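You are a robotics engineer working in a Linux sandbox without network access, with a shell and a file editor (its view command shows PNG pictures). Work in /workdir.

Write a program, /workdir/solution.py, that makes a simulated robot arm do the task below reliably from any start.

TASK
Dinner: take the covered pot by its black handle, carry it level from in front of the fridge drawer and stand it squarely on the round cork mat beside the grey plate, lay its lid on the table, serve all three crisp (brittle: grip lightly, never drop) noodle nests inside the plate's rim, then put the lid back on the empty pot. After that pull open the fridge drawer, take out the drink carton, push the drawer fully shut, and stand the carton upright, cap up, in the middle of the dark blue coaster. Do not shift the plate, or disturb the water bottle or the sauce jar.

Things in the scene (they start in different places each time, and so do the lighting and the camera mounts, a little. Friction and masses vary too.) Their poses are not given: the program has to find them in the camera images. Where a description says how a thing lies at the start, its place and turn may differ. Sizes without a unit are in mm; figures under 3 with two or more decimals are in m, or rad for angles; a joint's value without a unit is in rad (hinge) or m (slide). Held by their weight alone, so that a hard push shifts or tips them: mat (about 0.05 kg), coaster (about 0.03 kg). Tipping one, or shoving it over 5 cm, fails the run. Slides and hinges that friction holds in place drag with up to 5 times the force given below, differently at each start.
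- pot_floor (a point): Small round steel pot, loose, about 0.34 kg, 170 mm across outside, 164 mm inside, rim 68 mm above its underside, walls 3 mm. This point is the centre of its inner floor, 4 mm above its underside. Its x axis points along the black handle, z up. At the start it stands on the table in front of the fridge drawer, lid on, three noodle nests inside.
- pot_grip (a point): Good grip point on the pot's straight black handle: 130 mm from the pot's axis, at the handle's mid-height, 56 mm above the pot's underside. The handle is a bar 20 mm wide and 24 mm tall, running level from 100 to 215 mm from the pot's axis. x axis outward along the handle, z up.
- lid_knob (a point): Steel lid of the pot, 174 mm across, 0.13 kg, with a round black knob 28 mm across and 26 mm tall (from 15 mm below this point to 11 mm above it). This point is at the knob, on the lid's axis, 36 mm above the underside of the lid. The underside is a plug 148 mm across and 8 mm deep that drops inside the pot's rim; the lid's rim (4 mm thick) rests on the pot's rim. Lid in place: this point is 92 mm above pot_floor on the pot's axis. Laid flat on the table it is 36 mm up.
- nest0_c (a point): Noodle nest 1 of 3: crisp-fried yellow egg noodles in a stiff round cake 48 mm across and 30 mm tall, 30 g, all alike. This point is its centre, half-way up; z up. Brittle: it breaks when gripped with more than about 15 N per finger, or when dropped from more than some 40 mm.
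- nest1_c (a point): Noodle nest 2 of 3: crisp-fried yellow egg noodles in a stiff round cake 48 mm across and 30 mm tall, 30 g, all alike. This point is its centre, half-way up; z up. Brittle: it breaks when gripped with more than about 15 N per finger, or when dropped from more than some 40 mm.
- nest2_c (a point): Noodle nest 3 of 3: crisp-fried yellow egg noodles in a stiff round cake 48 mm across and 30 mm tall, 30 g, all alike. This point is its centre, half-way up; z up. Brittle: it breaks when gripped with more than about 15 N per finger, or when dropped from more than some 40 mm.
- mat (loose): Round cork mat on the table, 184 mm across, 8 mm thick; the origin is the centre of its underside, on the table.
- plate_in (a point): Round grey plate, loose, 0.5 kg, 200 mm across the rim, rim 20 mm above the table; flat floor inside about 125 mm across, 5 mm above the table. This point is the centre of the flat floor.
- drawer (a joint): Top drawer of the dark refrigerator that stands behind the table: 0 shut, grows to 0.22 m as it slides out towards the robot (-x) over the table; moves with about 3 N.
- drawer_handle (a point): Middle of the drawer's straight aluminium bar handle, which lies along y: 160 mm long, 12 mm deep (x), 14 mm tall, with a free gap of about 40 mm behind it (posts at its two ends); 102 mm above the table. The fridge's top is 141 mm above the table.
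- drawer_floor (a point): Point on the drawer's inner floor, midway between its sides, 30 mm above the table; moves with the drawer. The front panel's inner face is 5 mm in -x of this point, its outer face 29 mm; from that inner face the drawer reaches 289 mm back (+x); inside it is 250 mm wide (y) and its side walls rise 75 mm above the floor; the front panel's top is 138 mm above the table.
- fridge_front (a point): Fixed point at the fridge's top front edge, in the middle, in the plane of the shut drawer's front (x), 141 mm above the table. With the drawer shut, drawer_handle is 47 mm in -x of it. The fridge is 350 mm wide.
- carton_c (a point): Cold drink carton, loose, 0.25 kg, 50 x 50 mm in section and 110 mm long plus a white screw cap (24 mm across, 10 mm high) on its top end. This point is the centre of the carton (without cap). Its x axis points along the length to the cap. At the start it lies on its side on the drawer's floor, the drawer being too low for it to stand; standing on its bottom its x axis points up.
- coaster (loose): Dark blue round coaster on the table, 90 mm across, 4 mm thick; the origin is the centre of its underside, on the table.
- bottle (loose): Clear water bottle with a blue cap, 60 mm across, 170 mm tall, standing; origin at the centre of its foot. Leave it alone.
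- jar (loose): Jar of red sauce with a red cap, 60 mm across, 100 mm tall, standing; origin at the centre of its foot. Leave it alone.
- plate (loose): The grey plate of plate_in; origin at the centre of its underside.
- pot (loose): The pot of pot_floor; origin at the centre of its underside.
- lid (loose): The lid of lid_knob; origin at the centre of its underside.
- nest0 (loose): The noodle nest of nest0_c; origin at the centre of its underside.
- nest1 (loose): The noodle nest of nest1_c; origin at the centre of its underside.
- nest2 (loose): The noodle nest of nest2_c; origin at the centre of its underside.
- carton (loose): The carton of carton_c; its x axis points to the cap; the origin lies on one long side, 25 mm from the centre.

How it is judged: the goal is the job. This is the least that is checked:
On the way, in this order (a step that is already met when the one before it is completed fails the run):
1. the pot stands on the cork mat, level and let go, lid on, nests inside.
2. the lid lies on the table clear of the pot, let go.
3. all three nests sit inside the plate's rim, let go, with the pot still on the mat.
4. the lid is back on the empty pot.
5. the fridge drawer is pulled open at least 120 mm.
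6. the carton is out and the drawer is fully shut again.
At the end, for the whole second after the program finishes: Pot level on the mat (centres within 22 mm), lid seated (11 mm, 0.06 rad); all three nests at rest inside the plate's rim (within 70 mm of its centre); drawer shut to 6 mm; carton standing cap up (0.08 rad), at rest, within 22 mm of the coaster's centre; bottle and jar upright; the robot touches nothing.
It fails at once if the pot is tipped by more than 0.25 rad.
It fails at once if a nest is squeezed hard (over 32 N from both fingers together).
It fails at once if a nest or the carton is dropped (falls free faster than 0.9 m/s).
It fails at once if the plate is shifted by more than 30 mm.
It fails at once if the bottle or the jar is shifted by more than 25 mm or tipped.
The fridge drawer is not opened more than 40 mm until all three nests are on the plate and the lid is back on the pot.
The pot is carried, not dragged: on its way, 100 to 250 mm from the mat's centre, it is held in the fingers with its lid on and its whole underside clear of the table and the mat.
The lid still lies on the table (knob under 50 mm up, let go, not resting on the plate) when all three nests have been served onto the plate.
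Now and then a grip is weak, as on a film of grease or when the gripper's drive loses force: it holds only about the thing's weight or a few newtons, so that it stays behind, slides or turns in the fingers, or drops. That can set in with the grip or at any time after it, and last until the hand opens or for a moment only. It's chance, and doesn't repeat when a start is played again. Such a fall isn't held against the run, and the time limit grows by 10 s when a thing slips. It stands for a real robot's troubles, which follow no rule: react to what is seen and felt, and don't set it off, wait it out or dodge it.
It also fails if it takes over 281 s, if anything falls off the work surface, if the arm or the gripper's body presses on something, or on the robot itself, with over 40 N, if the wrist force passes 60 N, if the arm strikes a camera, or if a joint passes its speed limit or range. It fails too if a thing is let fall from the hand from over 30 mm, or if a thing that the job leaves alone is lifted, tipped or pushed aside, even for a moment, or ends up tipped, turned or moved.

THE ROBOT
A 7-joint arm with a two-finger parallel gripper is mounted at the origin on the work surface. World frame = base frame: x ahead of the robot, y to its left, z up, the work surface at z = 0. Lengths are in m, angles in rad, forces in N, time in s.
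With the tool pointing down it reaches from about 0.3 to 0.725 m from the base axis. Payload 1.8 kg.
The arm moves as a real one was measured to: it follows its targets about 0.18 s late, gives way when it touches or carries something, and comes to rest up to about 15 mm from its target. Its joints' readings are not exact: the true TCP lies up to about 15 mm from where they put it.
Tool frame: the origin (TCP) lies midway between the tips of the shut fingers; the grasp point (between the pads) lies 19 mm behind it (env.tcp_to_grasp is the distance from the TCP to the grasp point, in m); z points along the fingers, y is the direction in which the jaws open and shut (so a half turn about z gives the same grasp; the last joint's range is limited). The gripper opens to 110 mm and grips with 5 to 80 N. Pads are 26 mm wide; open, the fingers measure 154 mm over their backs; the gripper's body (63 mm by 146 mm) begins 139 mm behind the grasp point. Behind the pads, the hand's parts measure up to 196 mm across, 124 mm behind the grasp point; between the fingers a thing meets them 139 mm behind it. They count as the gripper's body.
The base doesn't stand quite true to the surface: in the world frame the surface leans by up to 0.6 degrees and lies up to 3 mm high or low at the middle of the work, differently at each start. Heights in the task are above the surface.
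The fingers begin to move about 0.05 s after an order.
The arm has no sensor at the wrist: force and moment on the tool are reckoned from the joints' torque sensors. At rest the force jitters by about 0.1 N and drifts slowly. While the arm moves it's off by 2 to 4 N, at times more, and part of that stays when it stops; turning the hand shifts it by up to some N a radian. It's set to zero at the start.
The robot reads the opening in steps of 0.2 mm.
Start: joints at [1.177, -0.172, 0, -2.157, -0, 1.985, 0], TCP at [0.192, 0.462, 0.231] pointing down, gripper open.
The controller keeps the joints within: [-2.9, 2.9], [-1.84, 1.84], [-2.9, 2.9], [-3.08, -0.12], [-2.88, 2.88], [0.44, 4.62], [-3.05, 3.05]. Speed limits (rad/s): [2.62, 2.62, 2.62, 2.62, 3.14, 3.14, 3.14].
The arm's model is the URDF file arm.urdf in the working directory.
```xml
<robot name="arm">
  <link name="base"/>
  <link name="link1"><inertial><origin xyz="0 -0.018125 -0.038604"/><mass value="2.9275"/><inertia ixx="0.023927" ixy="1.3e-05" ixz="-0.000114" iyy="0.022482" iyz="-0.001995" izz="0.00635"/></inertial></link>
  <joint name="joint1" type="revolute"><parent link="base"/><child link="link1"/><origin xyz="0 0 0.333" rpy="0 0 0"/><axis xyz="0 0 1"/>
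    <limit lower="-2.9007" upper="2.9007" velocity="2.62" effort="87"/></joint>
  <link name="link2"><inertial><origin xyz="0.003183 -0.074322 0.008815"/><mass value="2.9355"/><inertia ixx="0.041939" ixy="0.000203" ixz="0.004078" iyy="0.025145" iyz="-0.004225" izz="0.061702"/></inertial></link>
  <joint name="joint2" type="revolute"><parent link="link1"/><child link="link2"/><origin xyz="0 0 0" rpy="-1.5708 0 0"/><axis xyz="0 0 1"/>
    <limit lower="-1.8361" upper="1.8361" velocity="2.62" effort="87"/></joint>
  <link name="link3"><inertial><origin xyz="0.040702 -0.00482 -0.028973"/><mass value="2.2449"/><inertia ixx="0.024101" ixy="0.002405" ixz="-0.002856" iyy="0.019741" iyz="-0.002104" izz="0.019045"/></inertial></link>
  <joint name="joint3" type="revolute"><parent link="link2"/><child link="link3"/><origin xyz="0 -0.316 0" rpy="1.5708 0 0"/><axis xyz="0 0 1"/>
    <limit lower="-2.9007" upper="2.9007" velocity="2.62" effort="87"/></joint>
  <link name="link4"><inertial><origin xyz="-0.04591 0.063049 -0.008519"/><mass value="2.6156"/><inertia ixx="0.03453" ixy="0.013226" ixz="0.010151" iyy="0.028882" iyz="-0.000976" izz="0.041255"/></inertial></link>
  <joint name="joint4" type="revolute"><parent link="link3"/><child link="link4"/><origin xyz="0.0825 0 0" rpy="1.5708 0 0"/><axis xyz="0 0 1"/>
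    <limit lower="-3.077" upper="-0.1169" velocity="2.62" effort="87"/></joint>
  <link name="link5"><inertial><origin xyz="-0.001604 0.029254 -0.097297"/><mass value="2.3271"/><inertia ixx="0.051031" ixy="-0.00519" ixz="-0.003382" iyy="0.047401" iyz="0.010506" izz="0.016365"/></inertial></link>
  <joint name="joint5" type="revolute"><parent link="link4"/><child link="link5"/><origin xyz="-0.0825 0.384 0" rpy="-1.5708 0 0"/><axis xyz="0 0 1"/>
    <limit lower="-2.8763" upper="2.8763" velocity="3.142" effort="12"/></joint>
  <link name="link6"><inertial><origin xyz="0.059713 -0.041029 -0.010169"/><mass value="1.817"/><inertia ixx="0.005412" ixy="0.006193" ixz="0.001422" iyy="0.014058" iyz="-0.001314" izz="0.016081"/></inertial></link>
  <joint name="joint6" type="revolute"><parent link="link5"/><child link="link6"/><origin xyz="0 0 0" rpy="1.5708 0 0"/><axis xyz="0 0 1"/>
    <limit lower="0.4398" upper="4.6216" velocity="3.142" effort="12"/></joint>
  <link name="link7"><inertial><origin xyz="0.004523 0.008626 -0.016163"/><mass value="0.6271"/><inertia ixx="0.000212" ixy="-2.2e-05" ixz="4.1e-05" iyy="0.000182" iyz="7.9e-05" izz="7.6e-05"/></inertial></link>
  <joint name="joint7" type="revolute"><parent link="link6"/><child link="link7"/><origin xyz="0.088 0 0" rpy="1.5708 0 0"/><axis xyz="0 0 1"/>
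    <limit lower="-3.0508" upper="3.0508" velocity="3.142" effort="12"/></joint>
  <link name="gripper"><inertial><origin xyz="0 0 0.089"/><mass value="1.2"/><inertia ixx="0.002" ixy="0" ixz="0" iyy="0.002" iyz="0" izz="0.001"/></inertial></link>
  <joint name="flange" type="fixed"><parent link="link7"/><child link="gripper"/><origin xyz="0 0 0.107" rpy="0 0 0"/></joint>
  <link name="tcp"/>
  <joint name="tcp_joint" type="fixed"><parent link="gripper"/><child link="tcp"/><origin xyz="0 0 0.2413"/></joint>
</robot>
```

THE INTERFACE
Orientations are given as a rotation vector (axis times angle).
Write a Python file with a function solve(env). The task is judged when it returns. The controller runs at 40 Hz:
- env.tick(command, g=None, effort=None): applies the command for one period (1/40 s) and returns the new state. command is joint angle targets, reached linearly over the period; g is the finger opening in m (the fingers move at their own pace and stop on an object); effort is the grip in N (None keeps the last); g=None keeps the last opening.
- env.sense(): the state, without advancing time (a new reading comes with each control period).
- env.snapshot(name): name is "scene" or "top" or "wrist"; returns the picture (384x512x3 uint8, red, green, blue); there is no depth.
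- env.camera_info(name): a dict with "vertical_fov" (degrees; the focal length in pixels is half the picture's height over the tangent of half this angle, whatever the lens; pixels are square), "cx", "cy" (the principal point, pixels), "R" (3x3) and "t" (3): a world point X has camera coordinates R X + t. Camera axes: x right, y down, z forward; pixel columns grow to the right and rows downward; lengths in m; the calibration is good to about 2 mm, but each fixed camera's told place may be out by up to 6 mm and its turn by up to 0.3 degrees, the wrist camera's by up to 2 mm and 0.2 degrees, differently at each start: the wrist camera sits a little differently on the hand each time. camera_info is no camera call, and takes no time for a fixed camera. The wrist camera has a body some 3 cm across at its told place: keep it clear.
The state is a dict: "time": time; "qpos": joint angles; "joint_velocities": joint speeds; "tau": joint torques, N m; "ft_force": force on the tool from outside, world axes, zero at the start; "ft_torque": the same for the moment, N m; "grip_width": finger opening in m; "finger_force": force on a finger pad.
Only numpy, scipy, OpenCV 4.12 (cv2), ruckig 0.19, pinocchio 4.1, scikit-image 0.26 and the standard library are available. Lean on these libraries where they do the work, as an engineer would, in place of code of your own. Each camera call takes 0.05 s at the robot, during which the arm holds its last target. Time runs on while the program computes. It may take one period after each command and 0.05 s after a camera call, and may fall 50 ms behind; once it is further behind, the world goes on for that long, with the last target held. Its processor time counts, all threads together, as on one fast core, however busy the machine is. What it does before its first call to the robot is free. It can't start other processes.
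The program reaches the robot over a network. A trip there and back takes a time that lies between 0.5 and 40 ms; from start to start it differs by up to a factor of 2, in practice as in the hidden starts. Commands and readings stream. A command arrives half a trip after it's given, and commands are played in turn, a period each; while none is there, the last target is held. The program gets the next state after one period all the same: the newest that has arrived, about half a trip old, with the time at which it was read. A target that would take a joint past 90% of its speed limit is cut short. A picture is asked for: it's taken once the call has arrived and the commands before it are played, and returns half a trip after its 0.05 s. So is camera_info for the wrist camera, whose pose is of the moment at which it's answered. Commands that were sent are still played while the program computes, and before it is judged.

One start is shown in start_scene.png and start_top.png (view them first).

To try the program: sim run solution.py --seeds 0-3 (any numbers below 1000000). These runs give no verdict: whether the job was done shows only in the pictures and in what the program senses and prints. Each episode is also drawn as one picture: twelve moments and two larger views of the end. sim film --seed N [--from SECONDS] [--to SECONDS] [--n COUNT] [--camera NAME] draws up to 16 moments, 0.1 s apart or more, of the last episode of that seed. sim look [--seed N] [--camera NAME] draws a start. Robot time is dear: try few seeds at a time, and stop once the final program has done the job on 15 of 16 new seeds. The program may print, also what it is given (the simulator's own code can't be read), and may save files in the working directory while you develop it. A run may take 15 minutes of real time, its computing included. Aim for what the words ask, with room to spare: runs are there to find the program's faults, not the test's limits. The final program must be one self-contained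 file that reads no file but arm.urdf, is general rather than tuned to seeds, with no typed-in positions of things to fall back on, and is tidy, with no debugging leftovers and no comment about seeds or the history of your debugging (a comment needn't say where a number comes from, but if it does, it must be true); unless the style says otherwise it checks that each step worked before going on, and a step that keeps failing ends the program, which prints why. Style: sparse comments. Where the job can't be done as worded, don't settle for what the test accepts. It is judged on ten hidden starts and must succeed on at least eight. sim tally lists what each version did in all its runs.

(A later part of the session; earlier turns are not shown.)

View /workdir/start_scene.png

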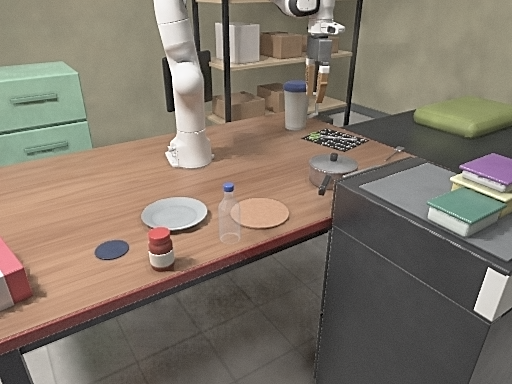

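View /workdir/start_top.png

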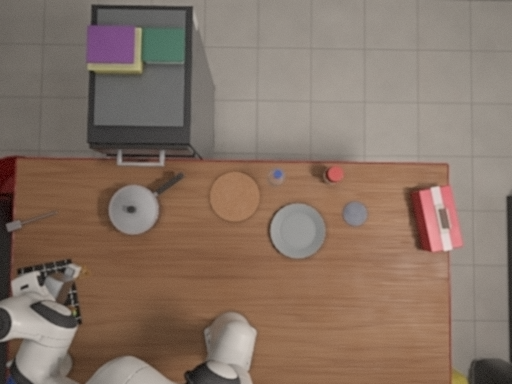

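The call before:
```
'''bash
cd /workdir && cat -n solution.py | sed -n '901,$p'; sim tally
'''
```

```text
   901	        return None if centre is None else R.T @ (centre - tip)
   902	
   903	    def carry_pot(self):
   904	        arm = self.arm
   905	        place = self.pot + POT_GRIP * unit(self.heading) + HANDLE_Z * UP
   906	        yaw = arm.hand[3] + wrap(self.heading + np.pi - arm.hand[3])
   907	        self.pick("handle", pose(place - 0.021 * UP, yaw), 0.042, HANDLE_W, 80, above=0.05, speed=0.07)
   908	        standing = arm.hand.copy()
   909	        route = self.pot_route()
   910	        self.pot_moved, floor = True, self.pot[2]
   911	        try:
   912	            level = self.held_lid(in_hand(self.lid + LID_RIM * UP, standing))
   913	            if level is None:
   914	                raise Retry("the pot is not where it should be in the hand")
   915	            arm.move(standing + [0, 0, 0.016, 0, 0.02], route[0] + [0, 0, 0, 0, 0.04],
   916	                     speed=0.05, accel=0.3, stop=lambda: arm.faltered)
   917	            self.level_pot(level)
   918	            for goal in route[1:]:
   919	                while self.bear_pot(goal):
   920	                    self.level_pot(level)
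   921	                rim = self.level_pot(level)
   922	            offset = self.mat + (MAT_H + LID_ON_POT + LID_RIM) * UP - placed(rim[None], arm.hand)[0, 0]
   923	            arm.move(arm.hand + np.r_[offset[:2], 0, 0, 0], speed=0.05, accel=0.3)
   924	            self.set_down(raised(arm.hand, offset[2]), 7)
   925	            floor = self.mat[2] + MAT_H
   926	        except Retry:
   927	            arm.move(np.r_[arm.hand[:4], arm.hand[4] / 2], speed=0.05, accel=0.3)
   928	            arm.probe(np.r_[arm.hand[:2], standing[2], arm.hand[3], 0], 12, 0.025)
   929	            raise
   930	        finally:
   931	            self.heading = arm.hand[3] + np.pi
   932	            self.pot = np.r_[(arm.hand[:3] + POT_GRIP * unit(arm.hand[3]))[:2], floor]
   933	            self.lid = self.pot + LID_ON_POT * UP
   934	            self.let_go(0.042)
   935	
   936	    def level_pot(self, level):
   937	        """Lean the hand until the pot, which sags in the pads, hangs level. Returns the lid's centre in the hand."""
   938	        arm = self.arm
   939	        for _ in range(3):
   940	            rim = None if arm.faltered or arm.lost() else self.held_lid(level)
   941	            sag = np.inf if rim is None else (rim[2] - level[2]) / POT_GRIP
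   942	            if not -0.02 < sag < 0.18:
   943	                break
   944	            if abs(sag - arm.hand[4]) < 0.02:
   945	                return rim
   946	            arm.move(np.r_[arm.hand[:4], sag], speed=0.05, accel=0.3)
   947	        raise Retry("the pot slipped in the fingers")
   948	
   949	    def bear_pot(self, goal):
   950	        """Carry the pot on to the goal. Stops short, returning True, if its weight or the grip seems to change."""
   951	        arm, width = self.arm, self.arm.width
   952	
   953	        def changed():
   954	            jolt = arm.wrench(4) - arm.wrench(20)
   955	            return (arm.faltered or abs(arm.width - width) > 0.001 or abs(jolt[2]) > 2.5
   956	                    or abs(jolt[3:] @ unit(arm.hand[3] + np.pi / 2)) > 0.5)
   957	
   958	        return arm.move(np.r_[goal[:4], arm.hand[4]], speed=0.13, accel=0.4, way=about_pot, stop=changed)
   959	
   960	    # ---- the lid
   961	
   962	    def see_lid(self):
   963	        way, table, on_pot = bearing(self.lid_spot - self.pot), self.lid_spot[2], self.pot[2] + LID_ON_POT + LID_RIM
   964	        postures = [(self.lid[2] + LID_RIM, 0), (table + LID_RIM, 0), (on_pot, 0)]
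   965	        postures += [(on_pot + 0.004, tilt) for tilt in (0.1, -0.1, -0.2, -0.3, -0.45)]
   966	        postures += [(table + LID_RIM + LID_R * np.sin(tilt), tilt) for tilt in (0.1, 0.25, 0.4, 0.5, 0.6, 0.75, 0.9)]
   967	        found = True
   968	        for _ in range(3):
   969	            height = 0.19 if found else 0.3
   970	            view = self.look_at(np.r_[self.lid[:2], table], height, self.lid_yaw)
   971	            found = find_lid(view, self.lid, 0.22, way, postures)
   972	            if found:
   973	                close = span(found[0], self.lid) < 0.05 and height < 0.2
   974	                self.lid, self.lid_tilt = found
   975	                if close:
   976	                    return
   977	        raise Retry("the lid is not to be seen")
   978	
   979	    def lid_on_table(self):
   980	        if not self.lid_moved:
   981	            return False
   982	        self.see_lid()
   983	        others = self.pot_shape(self.pot, self.heading) + [post(self.plate, PLATE_R, 1)]
   984	        return self.lid[2] < self.lid_spot[2] + 0.008 and clearance(rim_points(self.lid, LID_R), others) > 0.015
   985	
   986	    def lid_on_pot(self):
   987	        self.see_lid()
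   988	        return span(self.lid, self.pot) < 0.007 and abs(self.lid[2] - self.pot[2] - LID_ON_POT) < 0.004
   989	
   990	    def move_lid(self, goal):
   991	        arm, way = self.arm, bearing(self.lid_spot - self.pot)
   992	        grip = pose(self.lid + KNOB_TIP * pin.rpy.rpyToMatrix(0, self.lid_tilt, way)[:, 2], self.lid_yaw)
   993	        if self.lid_tilt:
   994	            facing = 1 if abs(wrap(way - bearing(self.lid))) < np.pi / 2 else -1
   995	            grip[3:] = near_yaw(way + (facing < 0) * np.pi, self.lid), -facing * self.lid_tilt
   996	        self.pick("knob", grip, 0.056, 2 * KNOB_R, 40, above=0.05)
   997	        self.lid_moved, start, self.lid = True, self.lid, None
   998	        clear = max(self.pot[2] + POT_RIM + 0.016, start[2] + 0.02) + KNOB_TIP
   999	        try:
  1000	            if self.lid_tilt:
  1001	                arm.move(np.r_[grip[:2], clear + 0.05, grip[3:]], pose(np.r_[grip[:2], clear + 0.05], self.lid_yaw),
  1002	                         speed=0.15, stop=arm.lost)
  1003	            over = [pose(np.r_[place[:2], clear], self.lid_yaw) for place in (grip, goal)]
  1004	            down = pose(goal + KNOB_TIP * UP, self.lid_yaw)
  1005	            if arm.lost() or arm.move(*over, raised(down, 0.016), speed=0.25, accel=0.7, stop=arm.lost):
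  1006	                self.give_up(0.056, "the lid slipped out")
  1007	            rim = self.held_lid((KNOB_TIP - LID_RIM) * UP)
  1008	            if arm.lost():
  1009	                self.give_up(0.056, "the lid slipped out")
  1010	            if rim is not None:
  1011	                down[:3] = goal + LID_RIM * UP - rotation(down) @ rim
  1012	            arm.move(np.r_[down[:2], arm.hand[2:]], speed=0.05)
  1013	            arm.settle(0.001)
  1014	            self.set_down(down, 3.5)
  1015	            self.let_go(0.056, 0.06)
  1016	            start = goal
  1017	        finally:
  1018	            self.lid = np.r_[arm.hand[:2], start[2]]
  1019	
  1020	    def lid_off(self):
  1021	        self.lid_spot = self.free_spot(LID_R + 0.035, self.pot, (0.37, 0.6))
  1022	        self.lid_yaw = self.arm.hand[3]
  1023	        self.achieve("lay the lid on the table", self.lid_on_table, lambda: self.move_lid(self.lid_spot))
  1024	
  1025	    def pot_empty(self):
  1026	        view = self.look_at(self.pot, 0.185, self.lid_yaw)
  1027	        self.find_open_pot(view)
  1028	        if find_nests(view, self.pot + POT_FLOOR * UP, 0.065):
  1029	            raise Retry("there is still a nest in the pot")
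  1030	        return True
  1031	
  1032	    # ---- the nests
  1033	
  1034	    def find_open_pot(self, view):
  1035	        rim, share = fit_circle(view, self.pot + POT_RIM * UP, POT_R - 0.001, (0.008, 0.004), free_height=False)
  1036	        if share < 0.55:
  1037	            plan = Plan(view, self.pot + POT_RIM * UP, 0.17, 0.0025)
  1038	            guess, _ = plan.best(plan.ring(POT_R), span(plan.points, self.pot) < 0.07)
  1039	            rim, share = fit_circle(view, guess, POT_R - 0.001, (0.006, 0.004), free_height=False)
  1040	        if share >= 0.55:
  1041	            self.pot = rim - POT_RIM * UP
  1042	
  1043	    def all_served(self):
  1044	        view = self.look_at(self.plate, 0.19)
  1045	        plate = self.locate("plate", view, self.plate, PLATE_R, PLATE_RIM)
  1046	        if not self.plate_seen:
  1047	            for place in (self.coaster, self.jar):
  1048	                place += plate - self.plate
  1049	        self.plate, self.plate_seen = plate, True
  1050	        self.on_plate = find_nests(view, plate + PLATE_FLOOR * UP, PLATE_R - 0.005)
  1051	        self.served = [nest for nest in self.on_plate if span(nest, plate) < 0.058]
  1052	        return len(self.served) == 3
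  1053	
  1054	    def waiting_nests(self):
  1055	        """Nests to be served next (off the plate's edge, in the pot or on the table), and all those near them."""
  1056	        astray = [nest for nest in self.on_plate if span(nest, self.plate) >= 0.058]
  1057	        if astray:
  1058	            rise = np.interp(span(astray[0], self.plate), [0.045, PLATE_R], [0, PLATE_RIM - PLATE_FLOOR])
  1059	            return [astray[0] + rise * UP], [nest for nest in self.on_plate if nest is not astray[0]]
  1060	        view = self.look_at(self.pot, 0.185)
  1061	        self.find_open_pot(view)
  1062	        nests = find_nests(view, self.pot + POT_FLOOR * UP, 0.065)
  1063	        if nests:
  1064	            return nests, nests
  1065	        middle = (self.pot + self.plate) / 2
  1066	        middle[2] = self.table_height(middle)
  1067	        view = self.look_at(middle, 0.36, bearing(middle))
  1068	        nests = [nest for nest in find_nests(view, middle, 0.4) if span(nest, self.plate) > PLATE_R - 0.01]
  1069	        if not nests:
  1070	            raise Retry("a nest is not to be found")
  1071	        return nests[:1], nests + self.on_plate
  1072	
  1073	    def in_pot(self, nest):
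  1074	        return span(nest, self.pot) < POT_INNER_R
  1075	
  1076	    def nest_grip(self, nest, others, yaws):
  1077	        in_way = self.fixtures() + ([bowl(self.pot, POT_INNER_R, self.pot[2] + POT_RIM + 0.005)] if self.in_pot(nest)
  1078	                                    else self.pot_shape(self.pot, self.heading))
  1079	        in_way += [post(other, NEST_R, other[2] + NEST_H) for other in others if span(other, nest) > NEST_R]
  1080	        hands, costs = [], []
  1081	        for yaw, lean, shift in product(yaws, np.linspace(-0.39, 0.39, 7), np.linspace(-0.008, 0.008, 5)):
  1082	            tip = nest + (shift + 0.012 * lean) * unit(yaw) + (NEST_TIP + 0.004 * abs(lean)) * UP
  1083	            hands.append(pose(tip, yaw, lean))
  1084	            costs.append(0.6 * abs(lean) + 50 * abs(shift) + 0.05 * abs(yaw - self.arm.hand[3]))
  1085	        return self.roomiest(hands, costs, NEST_OPENING, in_way, 0.009)
  1086	
  1087	    def nest_place(self, offset, grip):
  1088	        """Hand pose that puts the held nest on the plate's floor, leaving room for the ones to come."""
  1089	        in_way = self.fixtures() + self.pot_shape(self.pot, self.heading)
  1090	        in_way += [post(nest, NEST_R, nest[2] + NEST_H) for nest in self.served]
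  1091	        slots = np.vstack([rim_points(self.plate + PLATE_FLOOR * UP, radius, 36) for radius in (0.034, 0.042, 0.05)])
  1092	        awkward = 30 * span(slots, self.plate) - 0.5 * span(slots, self.pot)
  1093	        for nest in self.served:
  1094	            awkward += 8 * np.abs(span(slots, nest) - 0.059) + 200 * np.maximum(0.055 - span(slots, nest), 0)
  1095	        hands, costs = [], []
  1096	        for slot, yaw in product(np.argsort(awkward)[:8], bearing(self.plate) + np.linspace(-2.4, 2.4, 25)):
  1097	            hand = pose(slots[slot], yaw, grip[4])
  1098	            hand[:3] -= rotation(hand) @ offset
  1099	            hands.append(hand)
  1100	            costs.append(awkward[slot] + 0.05 * abs(yaw - grip[3]))
  1101	        return self.roomiest(hands, costs, NEST_OPENING, in_way, 0.012)
  1102	
  1103	    def serve_nest(self):
  1104	        arm = self.arm
  1105	        nests, others = self.waiting_nests()
  1106	        nest = min(nests, key=lambda n: span(n, self.plate))
  1107	        grip = self.nest_grip(nest, others, bearing(nest) + np.linspace(-2.2, 2.2, 23))
  1108	        arm.opening = NEST_OPENING
  1109	        self.travel(raised(grip, 0.085))
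  1110	        close = find_nests(self.look(), nest, 0.015)
  1111	        if close:
  1112	            drift = close[0] - nest
  1113	            nest, others = close[0], [other + drift for other in others]
  1114	            if self.in_pot(nest):
  1115	                self.pot = self.pot + drift
  1116	        grip = self.nest_grip(nest, others, grip[3] + np.linspace(-0.1, 0.1, 3))
  1117	        arm.move(raised(grip, 0.075))
  1118	        arm.settle(0.002)
  1119	        arm.move(raised(grip, 0.034), speed=0.12)
  1120	        self.close_on("nest", grip, NEST_OPENING, 2 * NEST_R, NEST_EFFORT, 0.035, least=NEST_H)
  1121	        down = self.nest_place(in_hand(nest, arm.hand), grip)
  1122	        # A nest that scraped up the wall would tip the pot.
  1123	        off_wall = max(span(nest, self.pot) - 0.042, 0) * self.in_pot(nest) * unit(bearing(self.pot - nest))
  1124	        lifted = [grip + np.r_[0.6 * off_wall + 0.003 * UP, 0, 0],
  1125	                  np.r_[(grip[:3] + off_wall)[:2], self.pot[2] + POT_RIM + NEST_TIP + 0.018, grip[3:]]]
  1126	        load = in_hand(np.vstack([rim_points(nest + z * UP, NEST_R, 8) for z in (0, NEST_H)]), arm.hand)
  1127	        if (arm.move(*lifted, speed=0.15, accel=0.6, stop=arm.lost)
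  1128	                or self.travel(raised(down, 0.045), load, 0.25, arm.lost)
  1129	                or arm.move(raised(down, 0.012), speed=0.1, stop=arm.lost)):
  1130	            self.give_up(NEST_OPENING, "the nest slipped out")
  1131	        arm.settle(0.002)
  1132	        self.set_down(down, 3.5, 0.002)
  1133	        self.let_go(NEST_OPENING, 0.06)
  1134	
  1135	    # ---- the drawer
  1136	
  1137	    def see_drawer(self):
  1138	        """Measure from straight above the bar how far the drawer is out."""
  1139	        guess = self.bar - [self.drawer_out, 0, 0]
  1140	        view = self.look_at(guess, 0.2, np.pi / 2, back=0.02)
  1141	        self.bar_now = find_bar(view, guess, 0.06)
  1142	        if not self.drawer_moved:
  1143	            self.bar = self.bar_now
  1144	        self.drawer_out = self.bar[0] - self.bar_now[0]
  1145	        return self.drawer_out
  1146	
  1147	    def slide_drawer(self, out):
  1148	        """Draw the drawer out or push it home; the arm is left soft so that the rails guide it."""
  1149	        arm = self.arm
  1150	        grip = pose(self.bar_now + (BAR_Z - BAR_TIP) * UP, np.pi / 2)
  1151	        self.pick("drawer's bar", grip, 0.028, BAR_W, 60, above=0.045)
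  1152	        self.drawer_moved, arm.trimming = True, False
  1153	        free = arm.wrench(8)[0]
  1154	        goal = np.r_[self.bar[0] - out, grip[1:]]
  1155	        arm.move(goal, speed=0.1, accel=0.4, stop=lambda: arm.lost() or abs(arm.wrench()[0] - free) > 30)
  1156	        if out == 0 and not arm.lost():
  1157	            arm.move(goal + [0.05, 0, 0, 0, 0], speed=0.03, stop=lambda: arm.lost() or free - arm.wrench()[0] > 23)
  1158	        arm.wait(0.2)
  1159	        self.drawer_out = self.bar[0] - arm.tip[0]
  1160	        arm.move(np.r_[arm.tip, grip[3:]], speed=0.05)
  1161	        arm.release(max(0.028, arm.width))
  1162	        arm.trimming = True
  1163	        arm.move(raised(arm.hand, 0.08))
  1164	
  1165	    # ---- the carton
  1166	
  1167	    def in_drawer(self, place):
  1168	        behind_bar = place[0] - self.bar[0] + self.drawer_out
  1169	        return self.drawer_out > 0.05 and behind_bar > BAR_TO_FRONT and abs(place[1] - self.bar[1]) < DRAWER_W / 2
  1170	
  1171	    def floor_under(self, place):
  1172	        if self.in_drawer(place):
  1173	            return np.r_[place[:2], self.bar[2] + DRAWER_FLOOR]
  1174	        if span(place, self.coaster) < COASTER_R:
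  1175	            return np.r_[place[:2], self.coaster[2] + COASTER_H]
  1176	        return np.r_[place[:2], self.table_height(place)]
  1177	
  1178	    def see_carton(self):
  1179	        """Look where the carton should be, and from higher up and further round if it is not there."""
  1180	        place, self.carton = self.carton_near, None
  1181	        for height in (0.2, 0.36, 0.2, 0.2):
  1182	            view = self.look_at(self.floor_under(place), height, bearing(place))
  1183	            outline = carton_outline(view, self.floor_under(place) + CARTON_W * UP, 0.45)
  1184	            if outline is None:
  1185	                continue
  1186	            place = view.lift(outline.mean(0), self.floor_under(place) + CARTON_W * UP)
  1187	            columns, rows = outline.astype(int).T
  1188	            whole = cv2.erode(view.clear, np.ones((5, 5)), borderValue=0)[rows, columns].all()
  1189	            found = find_carton(view, self.floor_under(place), 0.15) if whole and height < 0.3 else None
  1190	            if found and abs(self.floor_under(found[0])[2] - self.floor_under(place)[2]) < 0.01:
  1191	                self.carton, self.carton_near = found, found[0]
  1192	                return found
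  1193	        raise Retry("the carton is not to be seen")
  1194	
  1195	    def carton_out(self):
  1196	        centre, _ = self.see_carton()
  1197	        return centre[0] < self.bar[0] - DRAWER_TRAVEL - 0.12 or abs(centre[1] - self.bar[1]) > FRIDGE_W / 2 + 0.08
  1198	
  1199	    def take_carton(self, grip, opening):
  1200	        centre, R = self.carton
  1201	        self.pick("carton", grip, opening, CARTON_W, 40, above=0.055 + 0.04 * (R[2, 0] > 0.5), speed=0.07)
  1202	        self.carton, self.gripped = None, (in_hand(centre, grip), rotation(grip).T @ R)
  1203	        view = self.look()
  1204	        corners = view.project(centre + CARTON_CORNERS @ R.T).astype(int)
  1205	        middle = corners[:, 0].sum() // len(corners)
  1206	        top, bottom = np.clip([corners[:, 1].min() + 3, corners[:, 1].max() - 3], 30, len(view.image) - 40)
  1207	        self.pattern = carton_pattern(view)[top:bottom, middle - 30:middle + 30], top, middle - 30
  1208	
  1209	    def check_carton(self, dropped):
  1210	        self.carton_near = self.arm.tip
  1211	        if dropped or self.arm.lost():
  1212	            self.give_up(0.076, "the carton slipped out")
  1213	
  1214	    def carton_shifted(self):
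  1215	        """Whether the carton has slid or turned between the pads since it was gripped."""
  1216	        pattern, top, left = self.pattern
  1217	        strip = carton_pattern(self.look())[:, left:left + pattern.shape[1]]
  1218	        self.check_carton(False)
  1219	        match = cv2.matchTemplate(strip, pattern, cv2.TM_CCOEFF_NORMED)[:, 0]
  1220	        return abs(match.argmax() - top) > 8 or match.max() < 0.5
  1221	
  1222	    def lay_carton(self):
  1223	        """Lay the carton on bare table near the coaster, cap outwards, ready to be stood up."""
  1224	        arm, (centre, R) = self.arm, self.carton
  1225	        spot, standing = self.carton_spot, R[2, 0] > 0.5
  1226	        hands, costs = [], []
  1227	        for flip, lean, shift in product((0, np.pi), (0, -0.2, 0.2), (0, -0.008, 0.008, -0.016, 0.016)):
  1228	            yaw = near_yaw(bearing(R[:, 1]) - np.pi / 2 + flip, centre)
  1229	            tip = centre + (shift + 0.019 * lean) * unit(yaw) + (0.015 if standing else -0.014) * UP
  1230	            hands.append(pose(tip, yaw, lean))
  1231	            costs.append(0.1 * flip + abs(lean) + 20 * abs(shift) + 30 * max(abs(yaw - bearing(centre)) - 2.8, 0))
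  1232	        self.carton = None
  1233	        grip = self.roomiest(hands, costs, 0.068, self.obstacles(), 0.01)
  1234	        self.carton = centre, R
  1235	        self.take_carton(grip, 0.068)
  1236	        turn = 2.6 * np.sign(grip[3] - bearing(grip)) if self.gripped[1][0, 0] < -0.5 else 0.0
  1237	        down = pose(spot + (CARTON_L if standing else CARTON_W) / 2 * UP, bearing(spot) + turn, grip[4])
  1238	        down[:3] -= rotation(down) @ self.gripped[0]
  1239	        route = [np.r_[grip[:2], self.bar[2] + FRIDGE_H + 0.035 + 0.06 * standing, grip[3:]]]
  1240	        if self.in_drawer(centre):
  1241	            middle = self.bar[0] + BAR_TO_FRONT - (self.drawer_out - PANEL_T) / 2
  1242	            route[0][0] += np.clip(middle - centre[0], -0.02, 0.02)
  1243	        if span(grip, down) > 0.3:
  1244	            for share in (0.1, 0.8):
  1245	                via = straight(route[0], down, np.array([share]))[0]
  1246	                via[:3] = 0.32 * unit(bearing(grip) + share * (bearing(down) - bearing(grip))) + route[0][2] * UP
  1247	                route.append(via)
  1248	        route += [np.r_[down[:2], route[0][2] - 0.05, down[3:]], raised(down, 0.07)]
  1249	        self.check_carton(arm.move(route[0], speed=0.2, accel=0.7, stop=arm.lost))
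  1250	        self.check_carton(arm.move(*route[1:], speed=0.3, accel=0.7, way=swing, stop=arm.lost))
  1251	        shifted = self.carton_shifted()
  1252	        error = self.lower_carton(down, shifted)
  1253	        if not shifted and abs(error) < 0.013:
  1254	            self.touched = [spot + error * UP]
  1255	            spot[2] += error
  1256	
  1257	    def lower_carton(self, down, shifted):
  1258	        """Put the carton down; one that has shifted is held loosely, so that it settles flat as it lands.
  1259	
  1260	        Returns how much higher than expected it landed.
  1261	        """
  1262	        arm = self.arm
  1263	        if shifted:
  1264	            arm.effort = 12.0
  1265	            arm.probe(raised(down, -0.003), 10, 0.03)
  1266	        else:
  1267	            self.check_carton(arm.move(raised(down, 0.012), speed=0.12, stop=arm.lost))
  1268	            arm.settle(0.002)
  1269	            self.set_down(down, 5, 0.014)
  1270	        self.carton_near = arm.tip
  1271	        self.let_go(0.076, 0.12)
  1272	        return self.carton_near[2] - down[2]
  1273	
  1274	    def carton_on_coaster(self):
  1275	        if not self.coaster_seen:
  1276	            view = self.look_at(self.coaster, 0.2, bearing(self.coaster))
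  1277	            self.coaster = self.locate("coaster", view, self.coaster, COASTER_R, COASTER_H)
  1278	            self.coaster_seen = True
  1279	        centre, R = self.see_carton()
  1280	        return R[2, 0] > 0.5 and span(centre, self.coaster) < 0.012
  1281	
  1282	    def leaning_grip(self, centre, yaw, lean):
  1283	        hand = pose(centre + 0.005 * UP, yaw, lean)
  1284	        hand[:3] += self.env.tcp_to_grasp * rotation(hand)[:, 2]
  1285	        return hand
  1286	
  1287	    def stand_carton(self):
  1288	        """Grip the lying carton leaning over its cap; a quarter turn of the hand then stands it up."""
  1289	        arm, (centre, R) = self.arm, self.carton
  1290	        self.carton = None
  1291	        in_way, aim = self.obstacles(), self.coaster + COASTER_H * UP
  1292	        self.carton = centre, R
  1293	        if R[2, 0] > 0.5:
  1294	            yaws = [near_yaw(bearing(R[:, 1]) + k * np.pi / 2, centre) for k in range(4)]
  1295	            hands = [self.leaning_grip(centre, yaw, CARTON_LEAN) for yaw in yaws]
  1296	            grip = self.roomiest(hands, [(yaw - bearing(centre)) ** 2 for yaw in yaws], 0.076, in_way, 0.01)
  1297	        else:
  1298	            grip = self.leaning_grip(centre, near_yaw(bearing(R[:, 0]), centre), -CARTON_LEAN)
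  1299	            if (abs(grip[3] - bearing(centre)) > 0.9 or not 0.33 < span(centre) < 0.53
  1300	                    or clearance(placed(hand_points(0.076), grip), in_way) < 0.01):
  1301	                return self.lay_carton()
  1302	        self.take_carton(grip, 0.076)
  1303	        turns = np.linspace(-0.9, 0.9, 19)
  1304	        hands = [self.leaning_grip(aim + CARTON_L / 2 * UP, bearing(aim) + turn, CARTON_LEAN) for turn in turns]
  1305	        down = self.roomiest(hands, 0.3 * np.abs(turns), 0.076, in_way, 0.025)
  1306	        load = self.gripped[0] + CARTON_CORNERS @ self.gripped[1].T
  1307	        down[:3] = aim + CARTON_L / 2 * UP - rotation(down) @ self.gripped[0]
  1308	        outwards = bearing(self.carton_spot)
  1309	        lying = self.leaning_grip(self.carton_spot + CARTON_W / 2 * UP, outwards, -CARTON_LEAN)
  1310	        upright = pose(0.52 * unit(outwards) + (down[2] + 0.04) * UP, outwards, CARTON_LEAN)
  1311	        shifted = False
  1312	        if R[2, 0] < 0.5:
  1313	            self.check_carton(self.travel(raised(lying, 0.07), load, 0.2, arm.lost))
  1314	            self.check_carton(arm.move(upright, speed=0.25, accel=0.5, stop=arm.lost))
  1315	            shifted = self.carton_shifted()
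  1316	        if not shifted:
  1317	            self.check_carton(self.travel(raised(down, 0.04), load, 0.22, arm.lost))
  1318	            if not self.carton_shifted():
  1319	                return self.lower_carton(down, False)
  1320	            self.check_carton(self.travel(raised(upright, 0.02), np.vstack([load, load + 0.03 * UP]), 0.22, arm.lost))
  1321	        self.check_carton(arm.move(raised(lying, 0.08), speed=0.25, accel=0.5, stop=arm.lost))
  1322	        self.lower_carton(lying, True)
  1323	        raise Retry("the carton shifted in the fingers")
  1324	
  1325	    def run(self):
  1326	        def look_again():
  1327	            self.arm.wait(0.3)
  1328	
  1329	        self.achieve("find the mat and the drawer", self.take_bearings, look_again)
  1330	        self.achieve("stand the pot on the mat", self.pot_on_mat, self.carry_pot)
  1331	        self.lid_off()
  1332	        self.achieve("serve the nests", self.all_served, self.serve_nest, TRIES + 3)
  1333	        self.achieve("see the pot empty", self.pot_empty, look_again, 1)
  1334	        self.achieve("put the lid back", self.lid_on_pot, lambda: self.move_lid(self.pot + LID_ON_POT * UP))
  1335	        if span(self.pot, self.mat) > 0.016:
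  1336	            self.achieve("stand the pot on the mat again", self.pot_on_mat, self.carry_pot)
  1337	        self.achieve("open the drawer", lambda: self.see_drawer() > DRAWER_TRAVEL - 0.035,
  1338	                     lambda: self.slide_drawer(DRAWER_TRAVEL + 0.005))
  1339	        self.carton_near = self.bar_now + [0.15, 0, 0]
  1340	        self.carton_spot = self.free_spot(0.13, self.coaster, (0.4, 0.48), beyond=0.2)
  1341	        self.achieve("take the carton out", self.carton_out, self.lay_carton)
  1342	        self.achieve("shut the drawer", lambda: self.see_drawer() < 0.003, lambda: self.slide_drawer(0))
  1343	        self.achieve("stand the carton on the coaster", self.carton_on_coaster, self.stand_carton)
  1344	        print(f"Done in {self.arm.state['time']:.0f} s. Off centre: pot {1000 * span(self.pot, self.mat):.0f} mm, "
  1345	              f"lid {1000 * span(self.lid, self.pot):.0f} mm, "
  1346	              f"farthest nest {1000 * span(self.served, self.plate).max():.0f} mm, "
  1347	              f"carton {1000 * span(self.carton[0], self.coaster):.0f} mm. "
  1348	              f"Drawer out {1000 * self.drawer_out:.0f} mm.")
  1349	
  1350	
  1351	def solve(env):
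  1352	    try:
  1353	        Dinner(env).run()
  1354	    except Failed as reason:
  1355	        print("Stopped:", reason)
versions 1-3: 3 runs
version 4, dev/run.py: 1 runs, on seeds 1; peak wrist force 13 N, highest fall 0 mm, largest shift of a thing to be left alone 0 mm
version 5, dev/exp.py: 1 runs, on seeds 7; peak wrist force 1 N, highest fall 0 mm, largest shift of a thing to be left alone 0 mm
version 6, dev/exp.py: 1 runs, on seeds 7; peak wrist force 6 N, highest fall 1 mm, largest shift of a thing to be left alone 0 mm
version 7, dev/run.py: 1 runs, on seeds 1; peak wrist force 16 N, highest fall 2 mm, largest shift of a thing to be left alone 0 mm
version 8, dev/exp.py: 1 runs, on seeds 1; peak wrist force 6 N, highest fall 1 mm, largest shift of a thing to be left alone 0 mm
version 9, dev/run.py: 3 runs, on seeds 2-4; peak wrist force 43 N, highest fall 750 mm, largest shift of a thing to be left alone 0 mm
version 10, dev/run.py: 2 runs, on seeds 5-6; peak wrist force 19 N, highest fall 10 mm, largest shift of a thing to be left alone 0 mm
version 11, dev/run.py: 4 runs, on seeds 8-11; peak wrist force 19 N, highest fall 0 mm, largest shift of a thing to be left alone 0 mm
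version 12, dev/exp.py: 1 runs, on seeds 11; peak wrist force 18 N, highest fall 123 mm, largest shift of a thing to be left alone 0 mm
version 13, dev/exp.py: 1 runs, on seeds 12; peak wrist force 6 N, highest fall 13 mm, largest shift of a thing to be left alone 0 mm
version 14, dev/exp.py: 1 runs, on seeds 12; peak wrist force 18 N, highest fall 128 mm, largest shift of a thing to be left alone 0 mm
version 15, dev/run.py: 4 runs, on seeds 21,27,30,42; peak wrist force 25 N, highest fall 0 mm, largest shift of a thing to be left alone 0 mm
The program as it stands hasn't run.
```

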